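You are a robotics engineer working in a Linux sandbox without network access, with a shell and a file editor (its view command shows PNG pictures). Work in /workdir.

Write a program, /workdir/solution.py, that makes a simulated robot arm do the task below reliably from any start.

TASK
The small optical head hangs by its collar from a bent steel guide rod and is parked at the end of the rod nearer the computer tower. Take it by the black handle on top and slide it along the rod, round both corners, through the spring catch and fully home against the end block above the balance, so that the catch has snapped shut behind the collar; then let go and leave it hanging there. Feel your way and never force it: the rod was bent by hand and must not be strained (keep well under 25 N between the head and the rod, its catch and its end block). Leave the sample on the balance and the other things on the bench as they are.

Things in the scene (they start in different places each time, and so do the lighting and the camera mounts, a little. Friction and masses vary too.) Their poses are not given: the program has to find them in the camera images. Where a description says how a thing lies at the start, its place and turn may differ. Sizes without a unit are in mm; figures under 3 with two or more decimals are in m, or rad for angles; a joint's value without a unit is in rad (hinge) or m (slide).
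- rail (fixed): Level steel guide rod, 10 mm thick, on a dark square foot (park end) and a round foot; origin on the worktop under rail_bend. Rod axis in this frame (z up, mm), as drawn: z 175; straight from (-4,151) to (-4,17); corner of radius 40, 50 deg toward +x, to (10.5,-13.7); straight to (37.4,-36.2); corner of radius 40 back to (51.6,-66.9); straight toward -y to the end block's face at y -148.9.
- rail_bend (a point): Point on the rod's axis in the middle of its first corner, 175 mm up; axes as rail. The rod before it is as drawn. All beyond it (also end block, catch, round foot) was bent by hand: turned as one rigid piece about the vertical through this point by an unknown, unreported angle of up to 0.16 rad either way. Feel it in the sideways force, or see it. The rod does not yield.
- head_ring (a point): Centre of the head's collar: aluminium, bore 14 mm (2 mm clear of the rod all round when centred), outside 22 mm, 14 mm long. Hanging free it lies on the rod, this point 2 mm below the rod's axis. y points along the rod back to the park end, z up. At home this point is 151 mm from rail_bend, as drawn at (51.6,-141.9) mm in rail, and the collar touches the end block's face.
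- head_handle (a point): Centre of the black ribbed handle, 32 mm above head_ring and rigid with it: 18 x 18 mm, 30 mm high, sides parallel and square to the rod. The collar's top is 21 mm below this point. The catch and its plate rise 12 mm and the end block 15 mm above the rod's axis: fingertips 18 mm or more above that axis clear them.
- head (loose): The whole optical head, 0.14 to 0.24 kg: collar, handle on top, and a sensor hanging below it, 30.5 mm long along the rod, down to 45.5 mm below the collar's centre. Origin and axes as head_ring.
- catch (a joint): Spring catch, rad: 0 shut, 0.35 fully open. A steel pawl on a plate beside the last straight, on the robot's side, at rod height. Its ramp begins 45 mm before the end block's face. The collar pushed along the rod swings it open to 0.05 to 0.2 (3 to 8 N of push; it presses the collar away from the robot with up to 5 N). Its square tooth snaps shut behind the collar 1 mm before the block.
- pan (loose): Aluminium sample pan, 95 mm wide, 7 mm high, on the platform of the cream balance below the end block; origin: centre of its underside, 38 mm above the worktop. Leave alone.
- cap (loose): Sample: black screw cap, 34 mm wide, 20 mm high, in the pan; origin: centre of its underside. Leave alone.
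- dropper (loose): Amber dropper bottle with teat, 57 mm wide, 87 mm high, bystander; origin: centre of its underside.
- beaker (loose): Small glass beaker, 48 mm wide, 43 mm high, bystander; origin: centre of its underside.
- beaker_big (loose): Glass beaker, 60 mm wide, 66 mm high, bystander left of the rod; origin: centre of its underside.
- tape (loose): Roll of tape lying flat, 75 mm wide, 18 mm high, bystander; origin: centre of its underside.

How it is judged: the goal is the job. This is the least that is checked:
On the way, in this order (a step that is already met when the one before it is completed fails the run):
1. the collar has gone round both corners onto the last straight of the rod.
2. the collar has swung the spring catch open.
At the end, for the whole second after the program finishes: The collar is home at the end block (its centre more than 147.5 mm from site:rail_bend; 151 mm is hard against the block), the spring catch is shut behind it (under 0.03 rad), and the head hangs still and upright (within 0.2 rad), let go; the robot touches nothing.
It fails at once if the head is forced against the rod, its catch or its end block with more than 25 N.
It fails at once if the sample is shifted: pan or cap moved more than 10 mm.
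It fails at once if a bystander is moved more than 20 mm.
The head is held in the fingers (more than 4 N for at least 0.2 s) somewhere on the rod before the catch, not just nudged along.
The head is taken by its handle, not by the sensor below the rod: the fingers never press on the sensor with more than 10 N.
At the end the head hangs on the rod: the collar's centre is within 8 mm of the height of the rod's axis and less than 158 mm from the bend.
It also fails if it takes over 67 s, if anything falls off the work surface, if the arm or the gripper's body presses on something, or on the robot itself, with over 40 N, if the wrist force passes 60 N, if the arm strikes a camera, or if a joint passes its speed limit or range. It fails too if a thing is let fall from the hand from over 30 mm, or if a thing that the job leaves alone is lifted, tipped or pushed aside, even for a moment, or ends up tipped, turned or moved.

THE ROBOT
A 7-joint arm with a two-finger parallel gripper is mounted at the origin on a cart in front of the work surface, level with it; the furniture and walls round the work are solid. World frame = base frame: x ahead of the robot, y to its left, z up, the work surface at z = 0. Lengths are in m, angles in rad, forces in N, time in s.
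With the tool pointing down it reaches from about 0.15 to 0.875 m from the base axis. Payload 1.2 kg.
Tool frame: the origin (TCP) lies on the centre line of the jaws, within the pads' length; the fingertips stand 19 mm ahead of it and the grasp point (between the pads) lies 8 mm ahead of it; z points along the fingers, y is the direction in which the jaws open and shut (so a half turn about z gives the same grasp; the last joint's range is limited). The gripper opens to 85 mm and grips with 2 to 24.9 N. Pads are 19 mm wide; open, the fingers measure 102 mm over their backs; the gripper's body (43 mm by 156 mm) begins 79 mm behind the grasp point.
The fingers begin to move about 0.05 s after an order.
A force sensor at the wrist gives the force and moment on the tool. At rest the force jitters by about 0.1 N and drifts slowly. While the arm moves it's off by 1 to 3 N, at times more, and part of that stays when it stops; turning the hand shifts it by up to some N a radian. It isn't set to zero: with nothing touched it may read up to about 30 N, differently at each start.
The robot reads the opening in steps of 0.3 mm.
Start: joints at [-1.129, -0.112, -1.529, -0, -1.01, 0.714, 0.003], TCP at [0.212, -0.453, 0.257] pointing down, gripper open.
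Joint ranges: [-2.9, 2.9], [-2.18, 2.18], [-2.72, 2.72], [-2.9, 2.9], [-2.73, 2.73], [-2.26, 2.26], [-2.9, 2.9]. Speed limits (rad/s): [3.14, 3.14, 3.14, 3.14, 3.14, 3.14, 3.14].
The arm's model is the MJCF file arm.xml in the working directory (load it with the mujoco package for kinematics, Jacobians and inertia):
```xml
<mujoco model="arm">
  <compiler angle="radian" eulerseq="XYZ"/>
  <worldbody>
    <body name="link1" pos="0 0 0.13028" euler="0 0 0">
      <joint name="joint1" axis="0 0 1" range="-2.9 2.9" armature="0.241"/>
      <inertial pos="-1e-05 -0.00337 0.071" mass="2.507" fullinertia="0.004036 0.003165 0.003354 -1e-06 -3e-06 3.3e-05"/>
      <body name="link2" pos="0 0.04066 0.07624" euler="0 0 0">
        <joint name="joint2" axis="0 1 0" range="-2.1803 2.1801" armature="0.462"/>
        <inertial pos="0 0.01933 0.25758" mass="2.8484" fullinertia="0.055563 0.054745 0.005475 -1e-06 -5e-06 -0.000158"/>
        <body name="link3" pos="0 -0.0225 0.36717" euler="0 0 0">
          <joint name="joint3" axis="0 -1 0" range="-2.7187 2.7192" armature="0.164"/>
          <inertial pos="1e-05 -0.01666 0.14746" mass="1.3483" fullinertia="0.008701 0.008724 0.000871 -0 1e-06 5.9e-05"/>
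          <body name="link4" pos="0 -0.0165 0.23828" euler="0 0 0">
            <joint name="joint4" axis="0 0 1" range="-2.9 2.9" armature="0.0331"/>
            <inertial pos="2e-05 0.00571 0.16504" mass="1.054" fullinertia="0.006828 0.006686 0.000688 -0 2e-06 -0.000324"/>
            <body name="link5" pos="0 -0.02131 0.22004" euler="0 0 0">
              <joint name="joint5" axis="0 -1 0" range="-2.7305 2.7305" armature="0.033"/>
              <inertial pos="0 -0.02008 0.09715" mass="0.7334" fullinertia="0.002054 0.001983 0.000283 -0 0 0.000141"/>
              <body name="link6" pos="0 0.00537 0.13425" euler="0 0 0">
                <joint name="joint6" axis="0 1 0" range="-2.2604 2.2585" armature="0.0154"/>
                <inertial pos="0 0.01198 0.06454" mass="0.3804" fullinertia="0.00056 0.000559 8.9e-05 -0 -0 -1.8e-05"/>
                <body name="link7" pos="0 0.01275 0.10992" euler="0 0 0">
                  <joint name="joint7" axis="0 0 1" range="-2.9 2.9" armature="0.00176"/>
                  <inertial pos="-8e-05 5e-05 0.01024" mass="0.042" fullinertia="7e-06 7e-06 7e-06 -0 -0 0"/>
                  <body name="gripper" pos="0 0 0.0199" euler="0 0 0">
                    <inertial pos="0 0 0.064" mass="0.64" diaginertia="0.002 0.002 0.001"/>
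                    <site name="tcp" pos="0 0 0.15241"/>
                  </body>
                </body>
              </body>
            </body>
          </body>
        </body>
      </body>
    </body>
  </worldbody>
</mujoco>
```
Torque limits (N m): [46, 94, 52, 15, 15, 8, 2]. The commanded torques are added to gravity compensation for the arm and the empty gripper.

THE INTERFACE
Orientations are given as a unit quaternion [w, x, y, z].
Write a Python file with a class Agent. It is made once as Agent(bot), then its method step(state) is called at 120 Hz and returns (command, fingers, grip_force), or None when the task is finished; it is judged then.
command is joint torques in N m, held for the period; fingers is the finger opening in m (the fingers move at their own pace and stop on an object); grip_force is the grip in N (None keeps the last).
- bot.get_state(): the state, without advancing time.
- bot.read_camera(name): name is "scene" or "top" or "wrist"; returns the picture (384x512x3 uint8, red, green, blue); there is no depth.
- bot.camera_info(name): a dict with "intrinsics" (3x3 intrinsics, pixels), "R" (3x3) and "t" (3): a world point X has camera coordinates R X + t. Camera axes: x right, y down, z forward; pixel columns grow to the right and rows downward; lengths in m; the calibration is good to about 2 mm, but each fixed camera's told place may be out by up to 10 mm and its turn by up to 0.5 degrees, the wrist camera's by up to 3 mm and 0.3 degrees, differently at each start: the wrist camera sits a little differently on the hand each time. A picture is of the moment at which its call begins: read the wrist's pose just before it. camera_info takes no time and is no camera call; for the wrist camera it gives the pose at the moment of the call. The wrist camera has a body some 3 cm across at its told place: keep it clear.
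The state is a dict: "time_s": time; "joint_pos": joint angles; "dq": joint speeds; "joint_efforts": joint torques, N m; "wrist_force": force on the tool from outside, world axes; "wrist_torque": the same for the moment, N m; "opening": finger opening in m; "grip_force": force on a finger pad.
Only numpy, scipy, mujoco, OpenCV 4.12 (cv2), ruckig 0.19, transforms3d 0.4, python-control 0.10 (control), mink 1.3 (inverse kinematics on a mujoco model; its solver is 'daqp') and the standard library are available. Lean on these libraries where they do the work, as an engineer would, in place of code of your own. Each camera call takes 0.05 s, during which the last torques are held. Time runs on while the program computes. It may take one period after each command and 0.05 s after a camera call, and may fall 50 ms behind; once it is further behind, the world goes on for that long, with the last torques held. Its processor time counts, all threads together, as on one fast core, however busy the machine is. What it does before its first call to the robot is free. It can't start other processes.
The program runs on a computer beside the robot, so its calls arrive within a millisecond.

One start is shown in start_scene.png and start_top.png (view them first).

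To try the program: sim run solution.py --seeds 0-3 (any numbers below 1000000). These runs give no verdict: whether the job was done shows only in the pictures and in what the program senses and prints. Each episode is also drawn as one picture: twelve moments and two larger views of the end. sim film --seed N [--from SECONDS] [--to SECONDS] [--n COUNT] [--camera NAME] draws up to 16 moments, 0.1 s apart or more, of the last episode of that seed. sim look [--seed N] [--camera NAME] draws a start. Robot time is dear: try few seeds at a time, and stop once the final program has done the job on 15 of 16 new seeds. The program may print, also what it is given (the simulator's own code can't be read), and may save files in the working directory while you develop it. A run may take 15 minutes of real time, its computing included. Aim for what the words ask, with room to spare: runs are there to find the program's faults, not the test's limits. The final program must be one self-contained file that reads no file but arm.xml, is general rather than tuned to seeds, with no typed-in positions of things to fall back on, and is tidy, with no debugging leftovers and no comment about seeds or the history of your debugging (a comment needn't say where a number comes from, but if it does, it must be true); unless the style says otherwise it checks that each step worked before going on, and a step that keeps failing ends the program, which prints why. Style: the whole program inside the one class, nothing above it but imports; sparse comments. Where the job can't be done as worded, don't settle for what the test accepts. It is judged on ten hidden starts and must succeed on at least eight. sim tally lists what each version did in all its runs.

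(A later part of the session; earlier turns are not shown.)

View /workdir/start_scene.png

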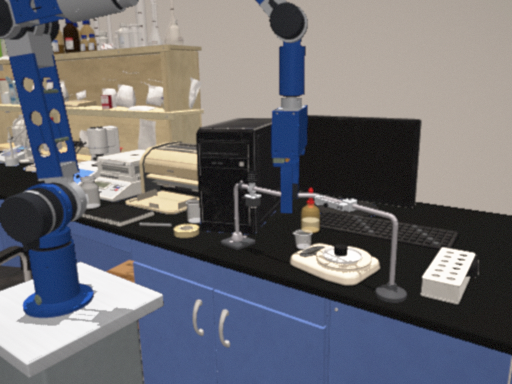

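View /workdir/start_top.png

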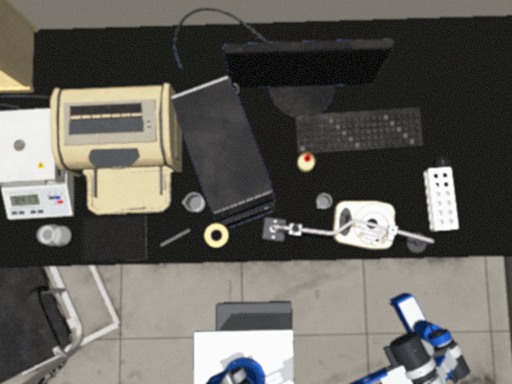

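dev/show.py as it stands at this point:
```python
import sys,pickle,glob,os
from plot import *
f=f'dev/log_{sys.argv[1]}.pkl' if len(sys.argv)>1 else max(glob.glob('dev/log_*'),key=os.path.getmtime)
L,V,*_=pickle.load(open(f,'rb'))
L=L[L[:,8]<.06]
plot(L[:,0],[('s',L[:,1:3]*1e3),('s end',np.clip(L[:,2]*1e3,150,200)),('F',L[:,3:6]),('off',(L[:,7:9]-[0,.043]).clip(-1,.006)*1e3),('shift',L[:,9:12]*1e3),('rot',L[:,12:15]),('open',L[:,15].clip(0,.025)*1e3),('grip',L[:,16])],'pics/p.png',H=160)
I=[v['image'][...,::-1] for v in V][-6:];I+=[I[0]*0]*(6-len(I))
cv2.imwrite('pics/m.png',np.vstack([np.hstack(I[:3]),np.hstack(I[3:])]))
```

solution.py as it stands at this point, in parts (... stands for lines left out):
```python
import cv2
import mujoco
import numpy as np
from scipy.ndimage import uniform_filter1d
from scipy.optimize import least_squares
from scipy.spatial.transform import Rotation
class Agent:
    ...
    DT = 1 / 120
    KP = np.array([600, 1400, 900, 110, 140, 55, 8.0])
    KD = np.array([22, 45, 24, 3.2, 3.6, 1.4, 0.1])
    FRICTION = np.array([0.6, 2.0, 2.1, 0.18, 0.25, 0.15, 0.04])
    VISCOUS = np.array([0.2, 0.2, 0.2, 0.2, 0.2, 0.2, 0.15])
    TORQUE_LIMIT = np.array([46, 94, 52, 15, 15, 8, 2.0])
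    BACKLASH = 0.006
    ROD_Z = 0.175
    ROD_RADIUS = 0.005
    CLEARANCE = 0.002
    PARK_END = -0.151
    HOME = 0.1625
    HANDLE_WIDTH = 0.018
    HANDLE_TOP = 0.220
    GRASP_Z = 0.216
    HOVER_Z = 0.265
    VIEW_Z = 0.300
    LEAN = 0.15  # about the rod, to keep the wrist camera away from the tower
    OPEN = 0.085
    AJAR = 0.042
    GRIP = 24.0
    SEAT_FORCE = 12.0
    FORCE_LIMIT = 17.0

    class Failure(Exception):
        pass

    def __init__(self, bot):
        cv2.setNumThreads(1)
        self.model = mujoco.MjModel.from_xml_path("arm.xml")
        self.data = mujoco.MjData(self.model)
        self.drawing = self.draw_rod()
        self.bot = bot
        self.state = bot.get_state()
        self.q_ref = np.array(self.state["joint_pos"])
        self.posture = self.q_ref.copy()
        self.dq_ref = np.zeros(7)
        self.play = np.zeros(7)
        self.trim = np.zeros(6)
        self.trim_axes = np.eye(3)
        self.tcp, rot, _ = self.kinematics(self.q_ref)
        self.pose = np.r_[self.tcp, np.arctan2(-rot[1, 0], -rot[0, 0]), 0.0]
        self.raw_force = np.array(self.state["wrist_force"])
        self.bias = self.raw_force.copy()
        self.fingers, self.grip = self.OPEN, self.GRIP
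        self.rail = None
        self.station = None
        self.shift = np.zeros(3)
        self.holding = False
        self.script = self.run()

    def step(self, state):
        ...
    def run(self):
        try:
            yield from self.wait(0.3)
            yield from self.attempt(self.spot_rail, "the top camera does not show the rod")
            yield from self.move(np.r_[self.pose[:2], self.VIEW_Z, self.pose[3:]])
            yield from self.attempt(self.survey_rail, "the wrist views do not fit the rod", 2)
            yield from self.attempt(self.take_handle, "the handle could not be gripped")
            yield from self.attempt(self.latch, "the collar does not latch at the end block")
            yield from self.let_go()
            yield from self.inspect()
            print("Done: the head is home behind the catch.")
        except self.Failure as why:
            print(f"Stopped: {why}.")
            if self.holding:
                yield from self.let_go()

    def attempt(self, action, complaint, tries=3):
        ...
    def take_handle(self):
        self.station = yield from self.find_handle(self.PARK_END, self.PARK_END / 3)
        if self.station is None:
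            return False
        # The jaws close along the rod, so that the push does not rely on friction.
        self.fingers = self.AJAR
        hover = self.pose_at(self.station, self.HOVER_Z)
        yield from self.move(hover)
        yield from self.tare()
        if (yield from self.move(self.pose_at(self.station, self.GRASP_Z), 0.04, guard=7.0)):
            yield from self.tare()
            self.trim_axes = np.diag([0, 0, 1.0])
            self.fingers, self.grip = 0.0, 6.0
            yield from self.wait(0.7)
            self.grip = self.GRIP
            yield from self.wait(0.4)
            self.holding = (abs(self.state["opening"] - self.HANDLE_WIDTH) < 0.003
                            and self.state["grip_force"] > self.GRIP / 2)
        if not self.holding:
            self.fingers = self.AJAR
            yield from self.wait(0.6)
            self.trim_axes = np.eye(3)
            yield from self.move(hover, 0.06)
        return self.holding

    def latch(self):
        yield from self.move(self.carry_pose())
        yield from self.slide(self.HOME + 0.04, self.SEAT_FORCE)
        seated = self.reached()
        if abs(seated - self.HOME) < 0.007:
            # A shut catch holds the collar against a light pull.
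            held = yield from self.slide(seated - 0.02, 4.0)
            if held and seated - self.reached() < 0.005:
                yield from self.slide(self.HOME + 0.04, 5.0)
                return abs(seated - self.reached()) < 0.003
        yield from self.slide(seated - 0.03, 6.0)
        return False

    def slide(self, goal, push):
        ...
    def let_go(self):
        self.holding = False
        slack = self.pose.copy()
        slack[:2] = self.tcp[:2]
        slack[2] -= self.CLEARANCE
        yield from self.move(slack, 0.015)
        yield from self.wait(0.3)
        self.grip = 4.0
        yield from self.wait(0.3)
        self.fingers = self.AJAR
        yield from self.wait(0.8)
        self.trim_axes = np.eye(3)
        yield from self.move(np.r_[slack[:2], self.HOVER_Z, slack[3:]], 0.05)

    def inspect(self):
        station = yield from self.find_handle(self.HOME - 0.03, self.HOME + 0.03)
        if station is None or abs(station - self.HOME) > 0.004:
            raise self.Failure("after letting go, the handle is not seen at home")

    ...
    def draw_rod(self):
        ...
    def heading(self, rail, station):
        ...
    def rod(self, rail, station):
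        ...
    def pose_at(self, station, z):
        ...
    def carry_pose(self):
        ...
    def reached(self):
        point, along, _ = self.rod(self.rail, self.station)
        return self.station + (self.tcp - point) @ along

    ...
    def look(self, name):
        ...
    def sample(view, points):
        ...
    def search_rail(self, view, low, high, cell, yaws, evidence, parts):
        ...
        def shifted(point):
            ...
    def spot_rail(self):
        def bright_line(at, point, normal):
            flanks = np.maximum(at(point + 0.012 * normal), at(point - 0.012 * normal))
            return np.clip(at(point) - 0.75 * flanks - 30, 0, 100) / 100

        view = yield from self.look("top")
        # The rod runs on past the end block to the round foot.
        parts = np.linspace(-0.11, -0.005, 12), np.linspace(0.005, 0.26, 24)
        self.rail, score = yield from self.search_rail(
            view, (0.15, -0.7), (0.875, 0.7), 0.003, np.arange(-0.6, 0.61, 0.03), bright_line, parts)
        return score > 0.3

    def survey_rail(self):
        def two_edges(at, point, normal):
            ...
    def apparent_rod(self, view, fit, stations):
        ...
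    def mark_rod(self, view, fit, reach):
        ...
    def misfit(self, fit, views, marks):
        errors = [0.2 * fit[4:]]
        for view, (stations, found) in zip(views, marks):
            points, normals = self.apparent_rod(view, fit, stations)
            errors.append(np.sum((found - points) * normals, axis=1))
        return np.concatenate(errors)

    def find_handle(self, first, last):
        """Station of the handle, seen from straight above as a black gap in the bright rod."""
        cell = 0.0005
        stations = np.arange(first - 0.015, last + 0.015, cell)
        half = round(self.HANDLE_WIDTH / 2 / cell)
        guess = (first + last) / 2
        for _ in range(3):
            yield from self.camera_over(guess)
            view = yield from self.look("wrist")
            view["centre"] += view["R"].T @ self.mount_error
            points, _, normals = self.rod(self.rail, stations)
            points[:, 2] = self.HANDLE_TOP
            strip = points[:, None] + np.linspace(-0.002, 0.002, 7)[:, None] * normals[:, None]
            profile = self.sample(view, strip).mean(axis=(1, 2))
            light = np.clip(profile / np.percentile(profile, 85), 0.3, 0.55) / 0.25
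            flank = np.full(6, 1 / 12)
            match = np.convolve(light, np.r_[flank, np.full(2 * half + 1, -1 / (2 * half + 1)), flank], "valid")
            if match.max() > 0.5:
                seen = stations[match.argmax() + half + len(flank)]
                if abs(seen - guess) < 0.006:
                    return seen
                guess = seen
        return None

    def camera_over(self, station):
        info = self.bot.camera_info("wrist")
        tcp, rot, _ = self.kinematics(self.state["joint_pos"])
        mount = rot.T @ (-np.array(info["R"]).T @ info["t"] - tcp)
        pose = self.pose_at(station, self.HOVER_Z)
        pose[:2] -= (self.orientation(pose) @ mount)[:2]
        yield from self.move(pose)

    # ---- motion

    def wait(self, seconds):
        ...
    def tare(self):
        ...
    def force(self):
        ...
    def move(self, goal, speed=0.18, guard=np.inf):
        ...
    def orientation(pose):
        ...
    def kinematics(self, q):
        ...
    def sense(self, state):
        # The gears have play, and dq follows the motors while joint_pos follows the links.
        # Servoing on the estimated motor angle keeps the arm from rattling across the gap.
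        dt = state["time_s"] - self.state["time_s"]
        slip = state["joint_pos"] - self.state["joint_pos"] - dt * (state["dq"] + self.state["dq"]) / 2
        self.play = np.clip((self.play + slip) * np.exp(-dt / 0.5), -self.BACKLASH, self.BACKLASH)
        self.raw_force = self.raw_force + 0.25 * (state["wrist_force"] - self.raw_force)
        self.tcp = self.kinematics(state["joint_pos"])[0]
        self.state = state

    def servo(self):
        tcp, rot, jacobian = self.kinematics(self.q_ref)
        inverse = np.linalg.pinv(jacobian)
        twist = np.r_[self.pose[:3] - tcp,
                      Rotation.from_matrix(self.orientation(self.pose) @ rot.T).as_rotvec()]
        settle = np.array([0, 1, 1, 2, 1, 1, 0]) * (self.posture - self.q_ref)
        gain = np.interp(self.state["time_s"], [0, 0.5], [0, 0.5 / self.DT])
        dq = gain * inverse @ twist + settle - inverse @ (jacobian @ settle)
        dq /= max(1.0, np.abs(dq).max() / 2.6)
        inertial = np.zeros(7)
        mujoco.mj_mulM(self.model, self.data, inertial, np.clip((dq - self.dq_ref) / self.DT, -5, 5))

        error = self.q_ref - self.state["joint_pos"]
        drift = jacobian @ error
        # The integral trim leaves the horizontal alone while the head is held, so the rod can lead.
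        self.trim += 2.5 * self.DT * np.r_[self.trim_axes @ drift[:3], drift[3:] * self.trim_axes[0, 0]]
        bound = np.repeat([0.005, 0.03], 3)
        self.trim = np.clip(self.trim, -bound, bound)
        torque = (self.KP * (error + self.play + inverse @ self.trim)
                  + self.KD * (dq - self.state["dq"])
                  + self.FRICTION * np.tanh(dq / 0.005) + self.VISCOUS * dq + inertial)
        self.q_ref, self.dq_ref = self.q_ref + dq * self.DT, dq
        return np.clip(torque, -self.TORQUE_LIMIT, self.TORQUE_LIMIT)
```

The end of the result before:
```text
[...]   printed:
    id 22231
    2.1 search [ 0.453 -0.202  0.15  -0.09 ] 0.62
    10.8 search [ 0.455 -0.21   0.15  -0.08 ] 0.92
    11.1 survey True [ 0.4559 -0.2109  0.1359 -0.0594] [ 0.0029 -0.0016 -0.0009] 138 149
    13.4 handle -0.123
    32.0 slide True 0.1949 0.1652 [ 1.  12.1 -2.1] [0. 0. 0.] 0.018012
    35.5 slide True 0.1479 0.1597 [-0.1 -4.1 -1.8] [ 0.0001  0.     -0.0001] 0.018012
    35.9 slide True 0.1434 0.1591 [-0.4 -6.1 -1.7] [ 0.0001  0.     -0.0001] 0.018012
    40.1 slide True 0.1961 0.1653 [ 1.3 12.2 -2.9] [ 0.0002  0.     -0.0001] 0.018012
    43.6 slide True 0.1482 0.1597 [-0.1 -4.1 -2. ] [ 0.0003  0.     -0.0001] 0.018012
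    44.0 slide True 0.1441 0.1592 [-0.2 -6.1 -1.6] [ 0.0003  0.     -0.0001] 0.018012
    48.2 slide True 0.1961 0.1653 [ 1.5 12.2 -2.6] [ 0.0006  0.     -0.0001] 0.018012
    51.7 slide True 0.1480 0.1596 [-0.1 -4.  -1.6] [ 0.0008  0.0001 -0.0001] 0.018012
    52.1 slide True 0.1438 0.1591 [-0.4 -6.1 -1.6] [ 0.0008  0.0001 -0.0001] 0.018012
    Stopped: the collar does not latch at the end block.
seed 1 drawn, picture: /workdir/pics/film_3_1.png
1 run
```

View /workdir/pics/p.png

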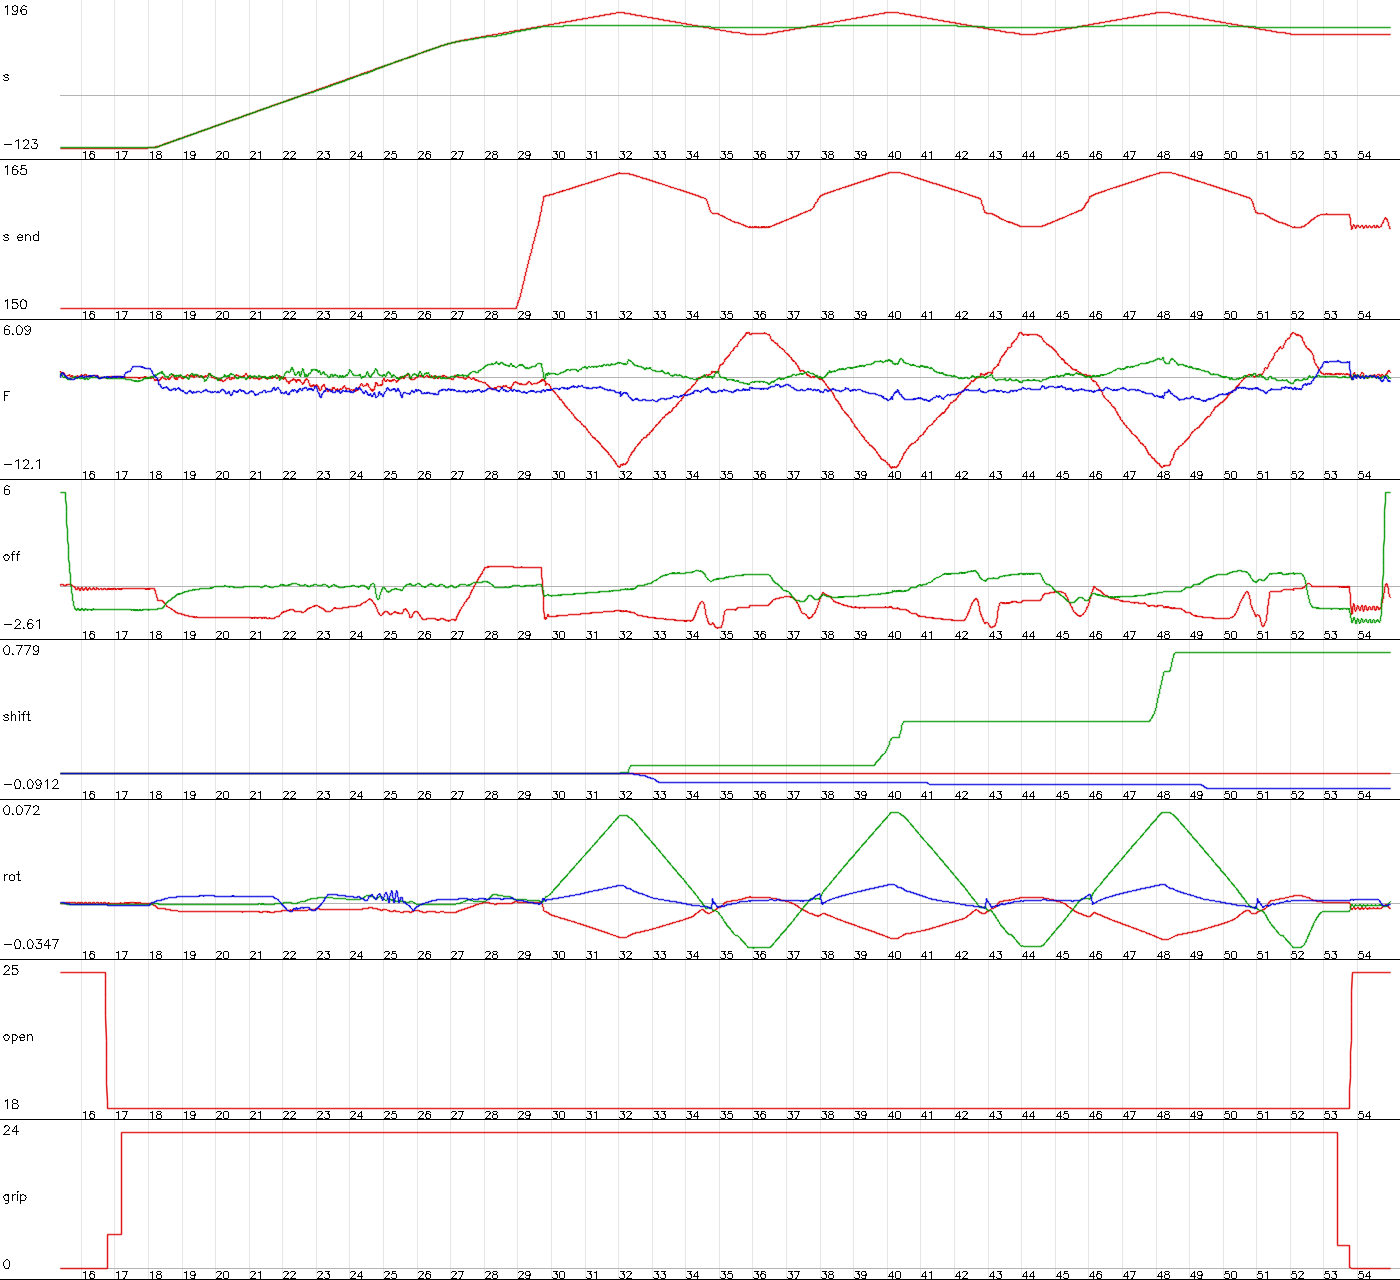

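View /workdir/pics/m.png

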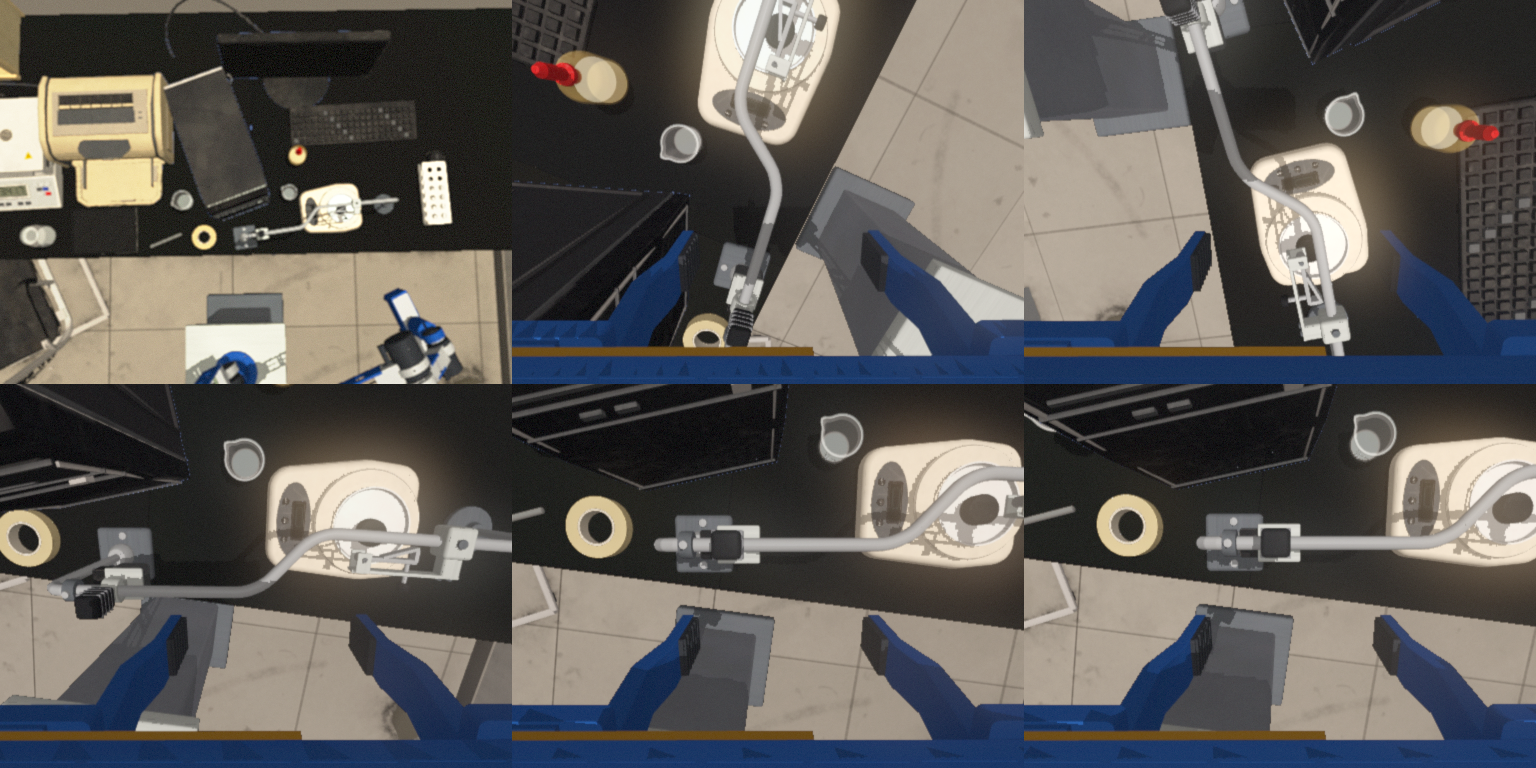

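```bash
cd /workdir; python - <<'E'
s=open('solution.py').read()
def rep(a,b):
    global s
    assert s.count(a)==1,a
    s=s.replace(a,b)
rep("    SEAT_FORCE = 12.0\n","")
rep("""        self.tcp, rot, _ = self.kinematics(self.q_ref)
        self.pose = np.r_[self.tcp, np.arctan2(-rot[1, 0], -rot[0, 0]), 0.0]
""","""        self.tcp, self.rot, _ = self.kinematics(self.q_ref)
        self.pose = np.r_[self.tcp, np.arctan2(-self.rot[1, 0], -self.rot[0, 0]), 0.0]
""")
rep("""        self.rail = None
        self.station = None
""","""        self.rail = self.mount_error = self.station = self.collar_in_tool = None
        self.seat_force = 8.0
""")
rep("        self.trim_axes = np.eye(3)\n        self.tcp","        self.tcp")
rep("""            self.trim_axes = np.diag([0, 0, 1.0])
""","""            self.holding = True
""")
rep("""self.GRIP / 2)
""","""self.GRIP / 2)
            self.collar_in_tool = self.rot.T @ [0, 0, self.ROD_Z - self.CLEARANCE - self.tcp[2]]
""")
rep("            self.trim_axes = np.eye(3)\n","")
rep("        self.trim_axes = np.eye(3)\n","")
rep("""        self.holding = False
        slack""","        slack")
rep("""        yield from self.wait(0.8)
""","""        yield from self.wait(0.8)
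        self.holding = False
        if self.state["opening"] < self.HANDLE_WIDTH + 0.01:
            return False
""")
rep("""slack[3:]], 0.05)
""","""slack[3:]], 0.05)
        return True
""")
rep("        slack[2] -= self.CLEARANCE\n","        slack[2] = self.GRASP_Z + self.shift[2]\n")
rep("""            yield from self.let_go()
            yield from self.inspect()
""","""            yield from self.attempt(self.let_go, "the fingers do not open", 2)
            yield from self.attempt(self.inspect, "the released head is not seen at home", 2)
""")
rep("""        station = yield from self.find_handle(self.HOME - 0.03, self.HOME + 0.03)
        if station is None or abs(station - self.HOME) > 0.004:
            raise self.Failure("after letting go, the handle is not seen at home")
""","""        yield from self.wait(2.0)
        station = yield from self.find_handle(self.HOME - 0.03, self.HOME + 0.03)
        return station is not None and abs(station - self.HOME) < 0.004
""")
rep("self.HOME + 0.04, self.SEAT_FORCE)","self.HOME + 0.045, self.seat_force)")
rep("self.HOME + 0.04, 5.0)","self.HOME + 0.045, 4.0)")
rep("abs(seated - self.HOME) < 0.007","abs(seated - self.HOME) < 0.005")
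rep("seated - self.reached() < 0.005","seated - self.reached() < 0.004")
rep("""                return abs(seated - self.reached()) < 0.003
        yield from self.slide(seated - 0.03, 6.0)
""","""                if seated - self.reached() < 0.0015:
                    return True
        self.seat_force += 2.5
""")
rep("""        point, along, _ = self.rod(self.rail, self.station)
        return self.station + (self.tcp - point) @ along""","""        point, along, _ = self.rod(self.rail, self.station)
        return self.station + (self.tcp + self.rot @ self.collar_in_tool - point) @ along""")
rep("""        tcp, rot, _ = self.kinematics(self.state["joint_pos"])
        mount = rot.T @ (-np.array(info["R"]).T @ info["t"] - tcp)""","""        mount = self.rot.T @ (-np.array(info["R"]).T @ info["t"] - self.tcp)""")
rep("""self.tcp = self.kinematics(state["joint_pos"])[0]""","""self.tcp, self.rot, _ = self.kinematics(state["joint_pos"])""")
rep("""        drift = jacobian @ error
        # The integral trim leaves the horizontal alone while the head is held, so the rod can lead.
        self.trim += 2.5 * self.DT * np.r_[self.trim_axes @ drift[:3], drift[3:] * self.trim_axes[0, 0]]
""","""        # While the head is held only the height is integrated, so that the rod can lead.
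        axes = np.eye(6)[2] if self.holding else np.ones(6)
        self.trim += 2.5 * self.DT * axes * (jacobian @ error)
""")
open('solution.py','w').write(s)
E
cat >> dev/tail.py <<'E'
    def inspect(s):
        r=yield from super().inspect()
        out=[]
        for k in range(4):
            v=yield from Base.look(s,'wrist');v['centre']+=v['R'].T@s.mount_error
            p,a,c=s.rod(s.rail,s.HOME);p[2]=.22;g=np.arange(-120,121)*1e-4
            im=s.sample(v,p+g[:,None,None]*a+g[None,:,None]*c).mean(2);w=np.clip((100-im)/30,0,1)
            out.append([round(float(w.sum(1-i)@g/w.sum()*1e3),2) for i in(0,1)])
        print('rest',out);return r
E
cat solution.py dev/tail.py > dev/logged.py; sim run dev/logged.py --seeds 2-4; python dev/show.py
```

View /workdir/pics/p.png

View /workdir/pics/m.png

```text
seed 2: stopped at 12.56 s: the program stopped with an error, or used up its computing time (12.56 s)
  peaks (forces smoothed over 0.04 s; joint_speed as a share of its limit): {'wrist_N': 1.04, 'joint_speed': 0.66}
  printed:
    Traceback (most recent call last):
      File "/workdir/dev/logged.py", line 471, in step
        z=s.reached();p,a,c=s.rod(s.rail,z);B=np.array([a,c,[0,0,1]])
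      File "/workdir/dev/logged.py", line 216, in reached
        return self.station + (self.tcp + self.rot @ self.collar_in_tool - point) @ along
                                          ~~~~~~~~~^~~~~~~~~~~~~~~~~~~~~
    ValueError: matmul: Input operand 1 does not have enough dimensions (has 0, gufunc core with signature (n?,k),(k,m?)->(n?,m?) requires 1)
    id 5569
    2.1 search [ 0.453 -0.259  0.     0.15 ] 0.63
    10.5 search [ 0.45  -0.212  0.1   -0.02 ] 0.96
    10.9 survey True [ 0.4505 -0.2096  0.0971 -0.0024] [ 0.     -0.002  -0.0008] 140 148
    12.6 handle -0.1005
seed 3: ran (20.16 s)
  peaks (forces smoothed over 0.04 s; joint_speed as a share of its limit): {'wrist_N': 1.04, 'joint_speed': 0.66}
  printed:
    id 68303
    2.1 search [ 0.444 -0.295  0.12   0.03 ] 0.62
    10.4 search [ 0.434 -0.239  0.04   0.12 ] 0.94
    10.8 survey True [ 0.4354 -0.2399  0.0603  0.0978] [ 0.0009 -0.0005 -0.0007] 139 144
    14.1 handle None
    16.5 handle None
    18.9 handle None
    Stopped: the handle could not be gripped.
seed 4: stopped at 13.11 s: the program stopped with an error, or used up its computing time (13.11 s)
  peaks (forces smoothed over 0.04 s; joint_speed as a share of its limit): {'wrist_N': 1.03, 'joint_speed': 0.66}
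  printed:
    Traceback (most recent call last):
      File "/workdir/dev/logged.py", line 471, in step
        z=s.reached();p,a,c=s.rod(s.rail,z);B=np.array([a,c,[0,0,1]])
      File "/workdir/dev/logged.py", line 216, in reached
        return self.station + (self.tcp + self.rot @ self.collar_in_tool - point) @ along
                                          ~~~~~~~~~^~~~~~~~~~~~~~~~~~~~~
    ValueError: matmul: Input operand 1 does not have enough dimensions (has 0, gufunc core with signature (n?,k),(k,m?)->(n?,m?) requires 1)
    id 169087
    2.1 search [ 0.414 -0.295 -0.12   0.   ] 0.66
    10.3 search [ 0.429 -0.262 -0.02  -0.12 ] 0.94
    10.7 survey True [ 0.4257 -0.2618 -0.0806 -0.0222] [ 0.001   0.001  -0.0043] 132 147
    13.1 handle -0.0935
seed 2 drawn, picture: /workdir/pics/film_6_2.png
seed 3 drawn, picture: /workdir/pics/film_6_3.png
seed 4 drawn, picture: /workdir/pics/film_6_4.png
3 run
Traceback (most recent call last):
  File "/workdir/dev/show.py", line 5, in <module>
    L=L[L[:,8]<.06]
        ~^^^^^
IndexError: too many indices for array: array is 1-dimensional, but 2 were indexed
```

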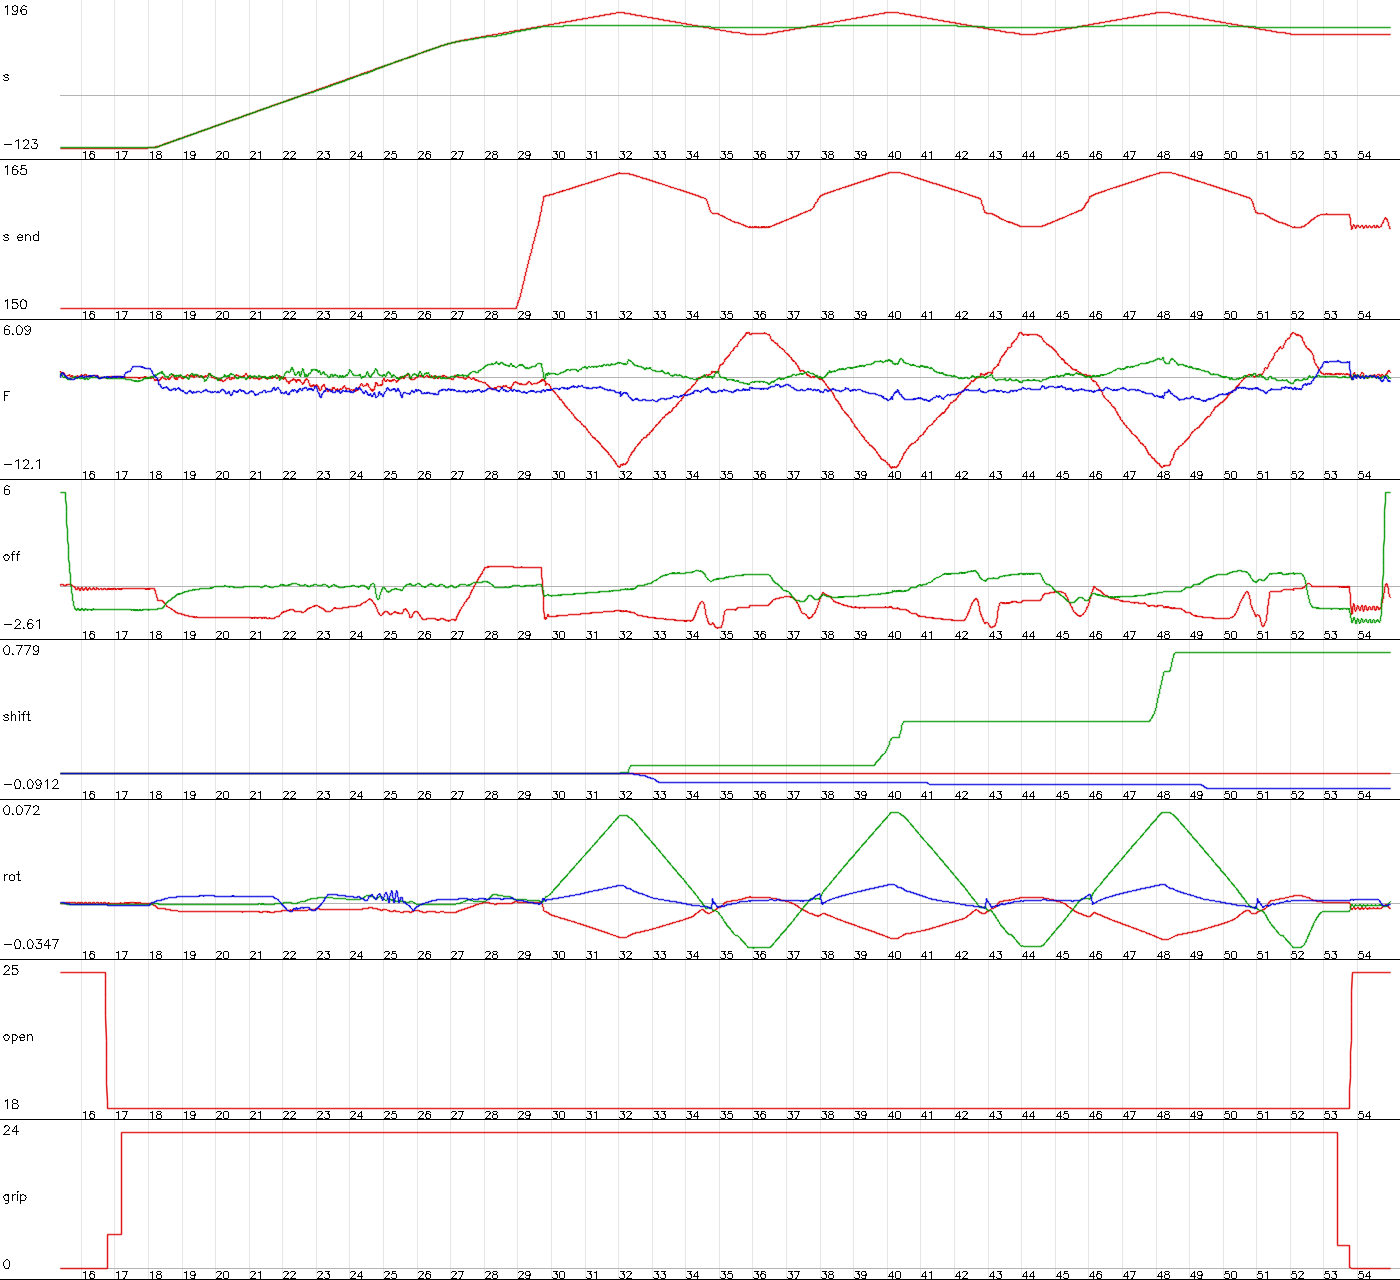

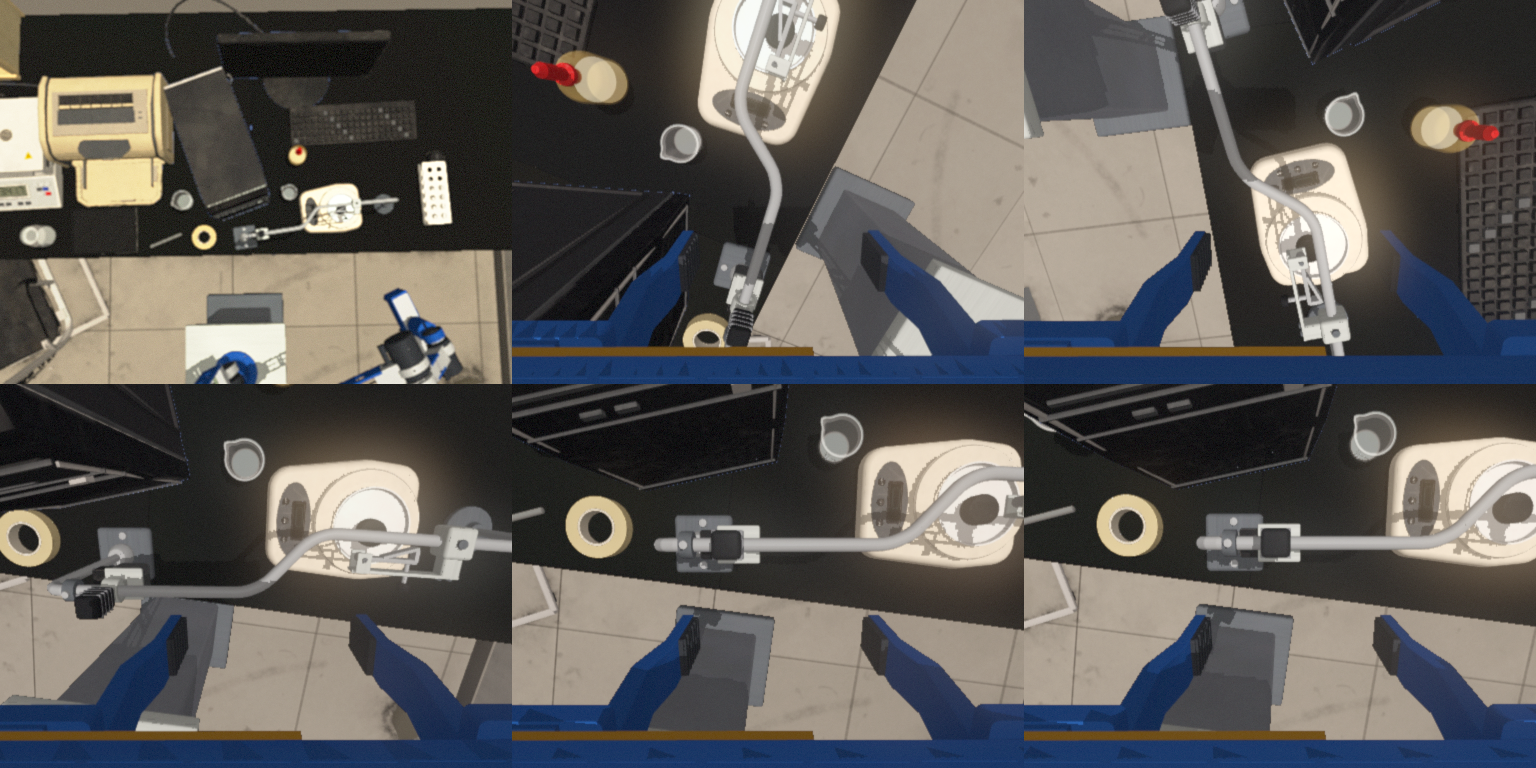

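```bash
cd /workdir; sed -i 's/z=s.reached();/z=s.station if s.collar_in_tool is None else s.reached();/' dev/tail.py
cat > dev/off.py <<'E'
import sys,pickle,glob,numpy as np,cv2
sys.path[:0]=['.']
from solution import Agent
np.set_printoptions(precision=3,suppress=True,linewidth=200)
class B:
    def get_state(s):return dict(time_s=0,joint_pos=np.zeros(7),dq=np.zeros(7),wrist_force=np.zeros(3))
def drain(g):
    try:
        while 1:next(g)
    except StopIteration as e:return e.value
E
python - <<'E'
exec(open('dev/off.py').read())
a=Agent(B());rows=[]
for f in('68303','22231'):
    L,V,rail,me=pickle.load(open(f'dev/log_{f}.pkl','rb'))
    for v in (V[4],V[-1]):
        p=a.rod(rail,np.arange(-.166,-.06,.001))[0];p[:,2]=.22
        print(v['centre'],a.sample(v,p[None]).mean(2).astype(int))
    rows.append(np.hstack([cv2.resize(V[0]['image'][160:280,220:440,::-1],None,fx=4,fy=4),cv2.resize(V[-1]['image'][100:220,140:340,::-1],None,fx=4,fy=4)]))
cv2.imwrite('pics/m.png',np.vstack(rows))
E
```

View /workdir/pics/m.png

```text
[ 0.426 -0.141  0.405] [[104 159 162 163 176 183 183 184 183 184 185 195 198 196 145 170 202 206 210 200 115 107  79 161 201 203 204 205 205 205 205 206 206 207 207 207 207 184  80  62  79  85  85  87  90  90  94  92  94
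   94  96  95  91  63  39  67 136 194 204 214 215 215 215 215 215 215 215 214 214 214 215 214 215 215 213 214 213 212 213 213 213 214 214 214 213 213 212 212 212 212 211 211 210 210 209 210 209 209
  208 208 207 207 207 207 206 206 205]]
[ 0.426 -0.14   0.405] [[111 164 165 166 179 185 187 185 186 185 187 198 202 198 136 180 205 209 212 194 113 109  79 158 206 206 207 206 207 208 208 208 208 209 209 209 209 201  72  64  82  85  88  89  90  93  94  95  95
   95  97  98  92  64  42  89 140 165 207 213 213 214 214 213 213 212 213 213 212 212 212 212 212 212 212 211 212 211 211 210 211 211 211 211 211 210 209 210 209 209 209 208 208 209 210 209 209 209
  208 208 208 207 207 207 206 206 205]]
[ 0.439 -0.112  0.405] [[149 151 159 174 178 177 178 177 178 179 184 184 154 141 183 187 190 176 124 113 102 107 180 183 183 183 184 184 183 184 182 156  88  45  49  53  54  54  56  57  57  56  58  60  60  62  62  61  55
   50  94 148 180 183 183 183 183 184 183 183 184 183 183 183 182 183 183 183 183 182 183 183 183 183 183 183 182 182 183 182 182 182 182 182 182 181 183 182 182 181 182 182 182 183 182 182 182 183
  183 182 183 182 183 182 182 182 182]]
[ 0.435 -0.091  0.405] [[184 183 183 183 183 184 189 190 180 129 164 193 196 197 168 121 118 124 185 190 189 189 189 189 189 189 189 167 123 122 123 116  64  51  56  60  57  57  59  59  60  59  60  63  63  64  64  60  56
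  100 183 190 189 189 189 189 189 189 189 189 189 189 189 189 188 188 189 188 189 188 188 188 189 189 189 189 188 189 188 189 189 188 188 188 188 188 188 188 188 189 188 188 189 188 188 188 188 188
  188 188 188 189 189 189 189 189 188]]
```

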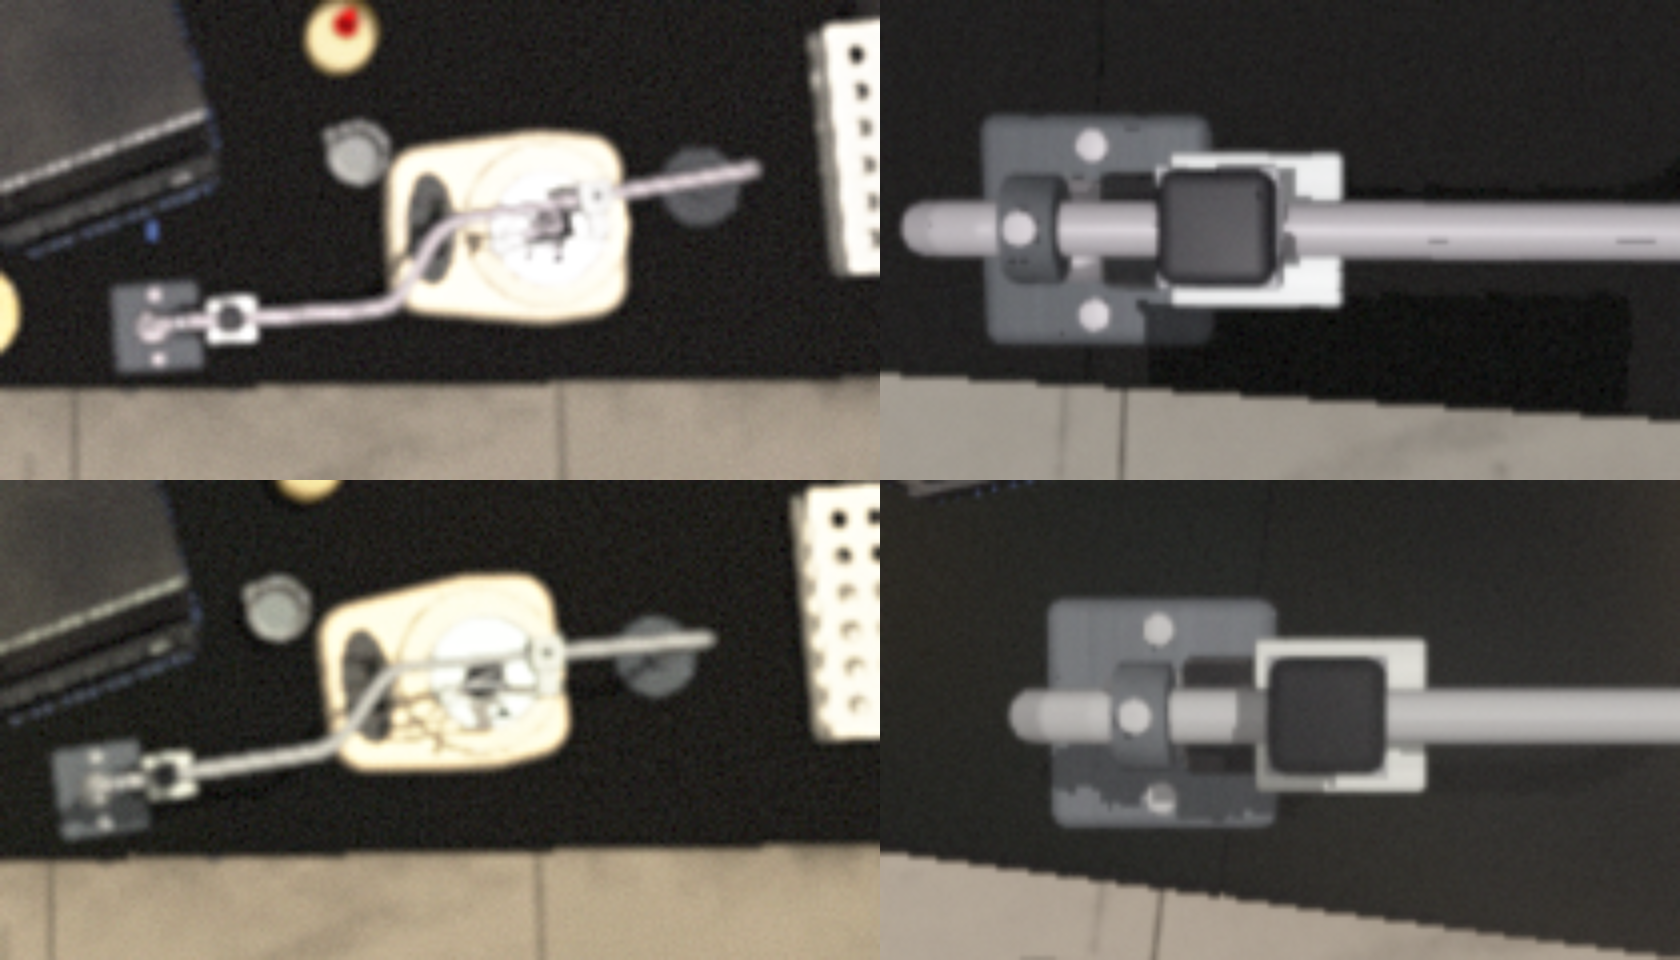

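```bash
cd /workdir; python - <<'E'
s=open('solution.py').read()
a=s.index("    def find_handle");b=s.index("    def camera_over")
s=s[:a]+'''    def find_handle(self, first, last):
        guess = (first + last) / 2
        for _ in range(3):
            yield from self.camera_over(guess)
            view = yield from self.look("wrist")
            view["centre"] += view["R"].T @ self.mount_error
            seen, contrast = self.darkest_gap(view, first, last)
            if contrast < 0.35:
                return None
            if abs(seen - guess) < 0.006:
                return seen
            guess = seen
        return None

    def darkest_gap(self, view, first, last):
        """From straight above, the handle is a dark gap of its own width in the bright rod."""
        cell, flank = 0.0005, 12
        width = round(self.HANDLE_WIDTH / cell) + 2 * flank
        stations = np.arange(first - width * cell / 2, last + width * cell / 2, cell)
        points, _, normals = self.rod(self.rail, stations)
        points[:, 2] = self.HANDLE_TOP
        strip = points[:, None] + np.linspace(-0.002, 0.002, 7)[:, None] * normals[:, None]
        profile = np.log1p(self.sample(view, strip).mean(axis=(1, 2)))
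        windows = np.lib.stride_tricks.sliding_window_view(profile, width)
        rise = np.maximum(windows - windows[:, flank:-flank].mean(axis=1, keepdims=True), 0)
        contrast = np.sqrt(rise[:, :flank].max(axis=1) * rise[:, -flank:].max(axis=1))
        return stations[contrast.argmax() + width // 2], contrast.max()

'''+s[b:]
s=s.replace("""        # The rod runs on past the end block to the round foot.
        parts = np.linspace(-0.11, -0.005, 12), np.linspace(0.005, 0.26, 24)""","""        # The corners hardly show against the balance, so match the whole rod, post to post.
        parts = np.linspace(-0.17, -0.005, 24), np.linspace(0.005, 0.29, 36)""")
open('solution.py','w').write(s)
E
cat >> dev/tail.py <<'E'
    def darkest_gap(s,*a):
        r=super().darkest_gap(*a);print('  gap',np.round(r,4));return r
E
for s in 5 6 7 8 9 10 11 12 13 14 15; do sim look --seed $s --camera top; done | awk '{print $2}' > dev/tops.txt
python - <<'E'
exec(open('dev/off.py').read())
a=Agent(B());rows=[]
for f in('68303','22231'):
    L,V,a.rail,me=pickle.load(open(f'dev/log_{f}.pkl','rb'))
    for v in (V[4],V[-1]):print(a.darkest_gap(v,-.151,-.05))
for f in ['start_top.png']+[f'pics/look_{i}.png' for i in(1,2,3,4)]+open('dev/tops.txt').read().split():
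    im=cv2.imread(f);v={**V[0],'image':im[...,::-1].astype('f4')}
    def look(n):
        yield
        return v
    a.look=look
    def sr(*x):
        r=yield from Agent.search_rail(a,*x);print(r);return r
    a.search_rail=sr;drain(a.spot_rail())
    p=(a.rod(a.rail,np.linspace(-.17,.29,24))[0]-v['centre'])@(v['K']@v['R']).T;p=p[:,:2]/p[:,2:]
    im=cv2.resize(im[160:280,220:450],None,fx=2,fy=2)
    for u in (p-[220,160])*2:cv2.circle(im,tuple(np.rint(u).astype(int)),2,(0,0,255),-1)
    rows.append(im)
cv2.imwrite('pics/m.png',np.vstack([np.hstack(rows[i:i+4]) for i in range(0,16,4)]))
E
```

View /workdir/pics/m.png

```text
(np.float64(-0.11949999999999994), np.float64(0.8592396715436295))
(np.float64(-0.11949999999999994), np.float64(0.8389477084903382))
(np.float64(-0.12499999999999994), np.float64(1.1297970967536382))
(np.float64(-0.12549999999999994), np.float64(1.0872698290848242))
(array([ 0.429, -0.292, -0.12 , -0.18 ]), np.float64(0.631363139069628))
(array([ 0.453, -0.202,  0.15 , -0.09 ]), np.float64(0.5822622109766927))
(array([ 0.441, -0.208,  0.12 , -0.03 ]), np.float64(0.5461436694990772))
(array([ 0.42 , -0.241,  0.06 ,  0.09 ]), np.float64(0.5930923031636993))
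(array([ 0.381, -0.25 , -0.09 ,  0.   ]), np.float64(0.6556459326079808))
(array([ 0.435, -0.247,  0.12 , -0.09 ]), np.float64(0.6436505629767056))
(array([ 0.426, -0.253, -0.15 ,  0.09 ]), np.float64(0.6557003398696579))
(array([ 0.444, -0.202, -0.09 , -0.06 ]), np.float64(0.6235158464732253))
(array([ 0.417, -0.184,  0.12 ,  0.09 ]), np.float64(0.6672885175073469))
(array([ 0.429, -0.256, -0.09 ,  0.06 ]), np.float64(0.634816399524276))
(array([ 0.417, -0.19 , -0.03 , -0.12 ]), np.float64(0.5663954108944023))
(array([ 0.378, -0.28 , -0.06 , -0.03 ]), np.float64(0.6180119138899469))
(array([ 0.411, -0.244, -0.12 , -0.18 ]), np.float64(0.6974659052415254))
(array([ 0.474, -0.28 ,  0.06 ,  0.   ]), np.float64(0.6236917632137216))
(array([ 0.417, -0.277, -0.06 ,  0.06 ]), np.float64(0.6090030513148293))
(array([ 0.441, -0.262,  0.12 , -0.18 ]), np.float64(0.6912173859143746))
```

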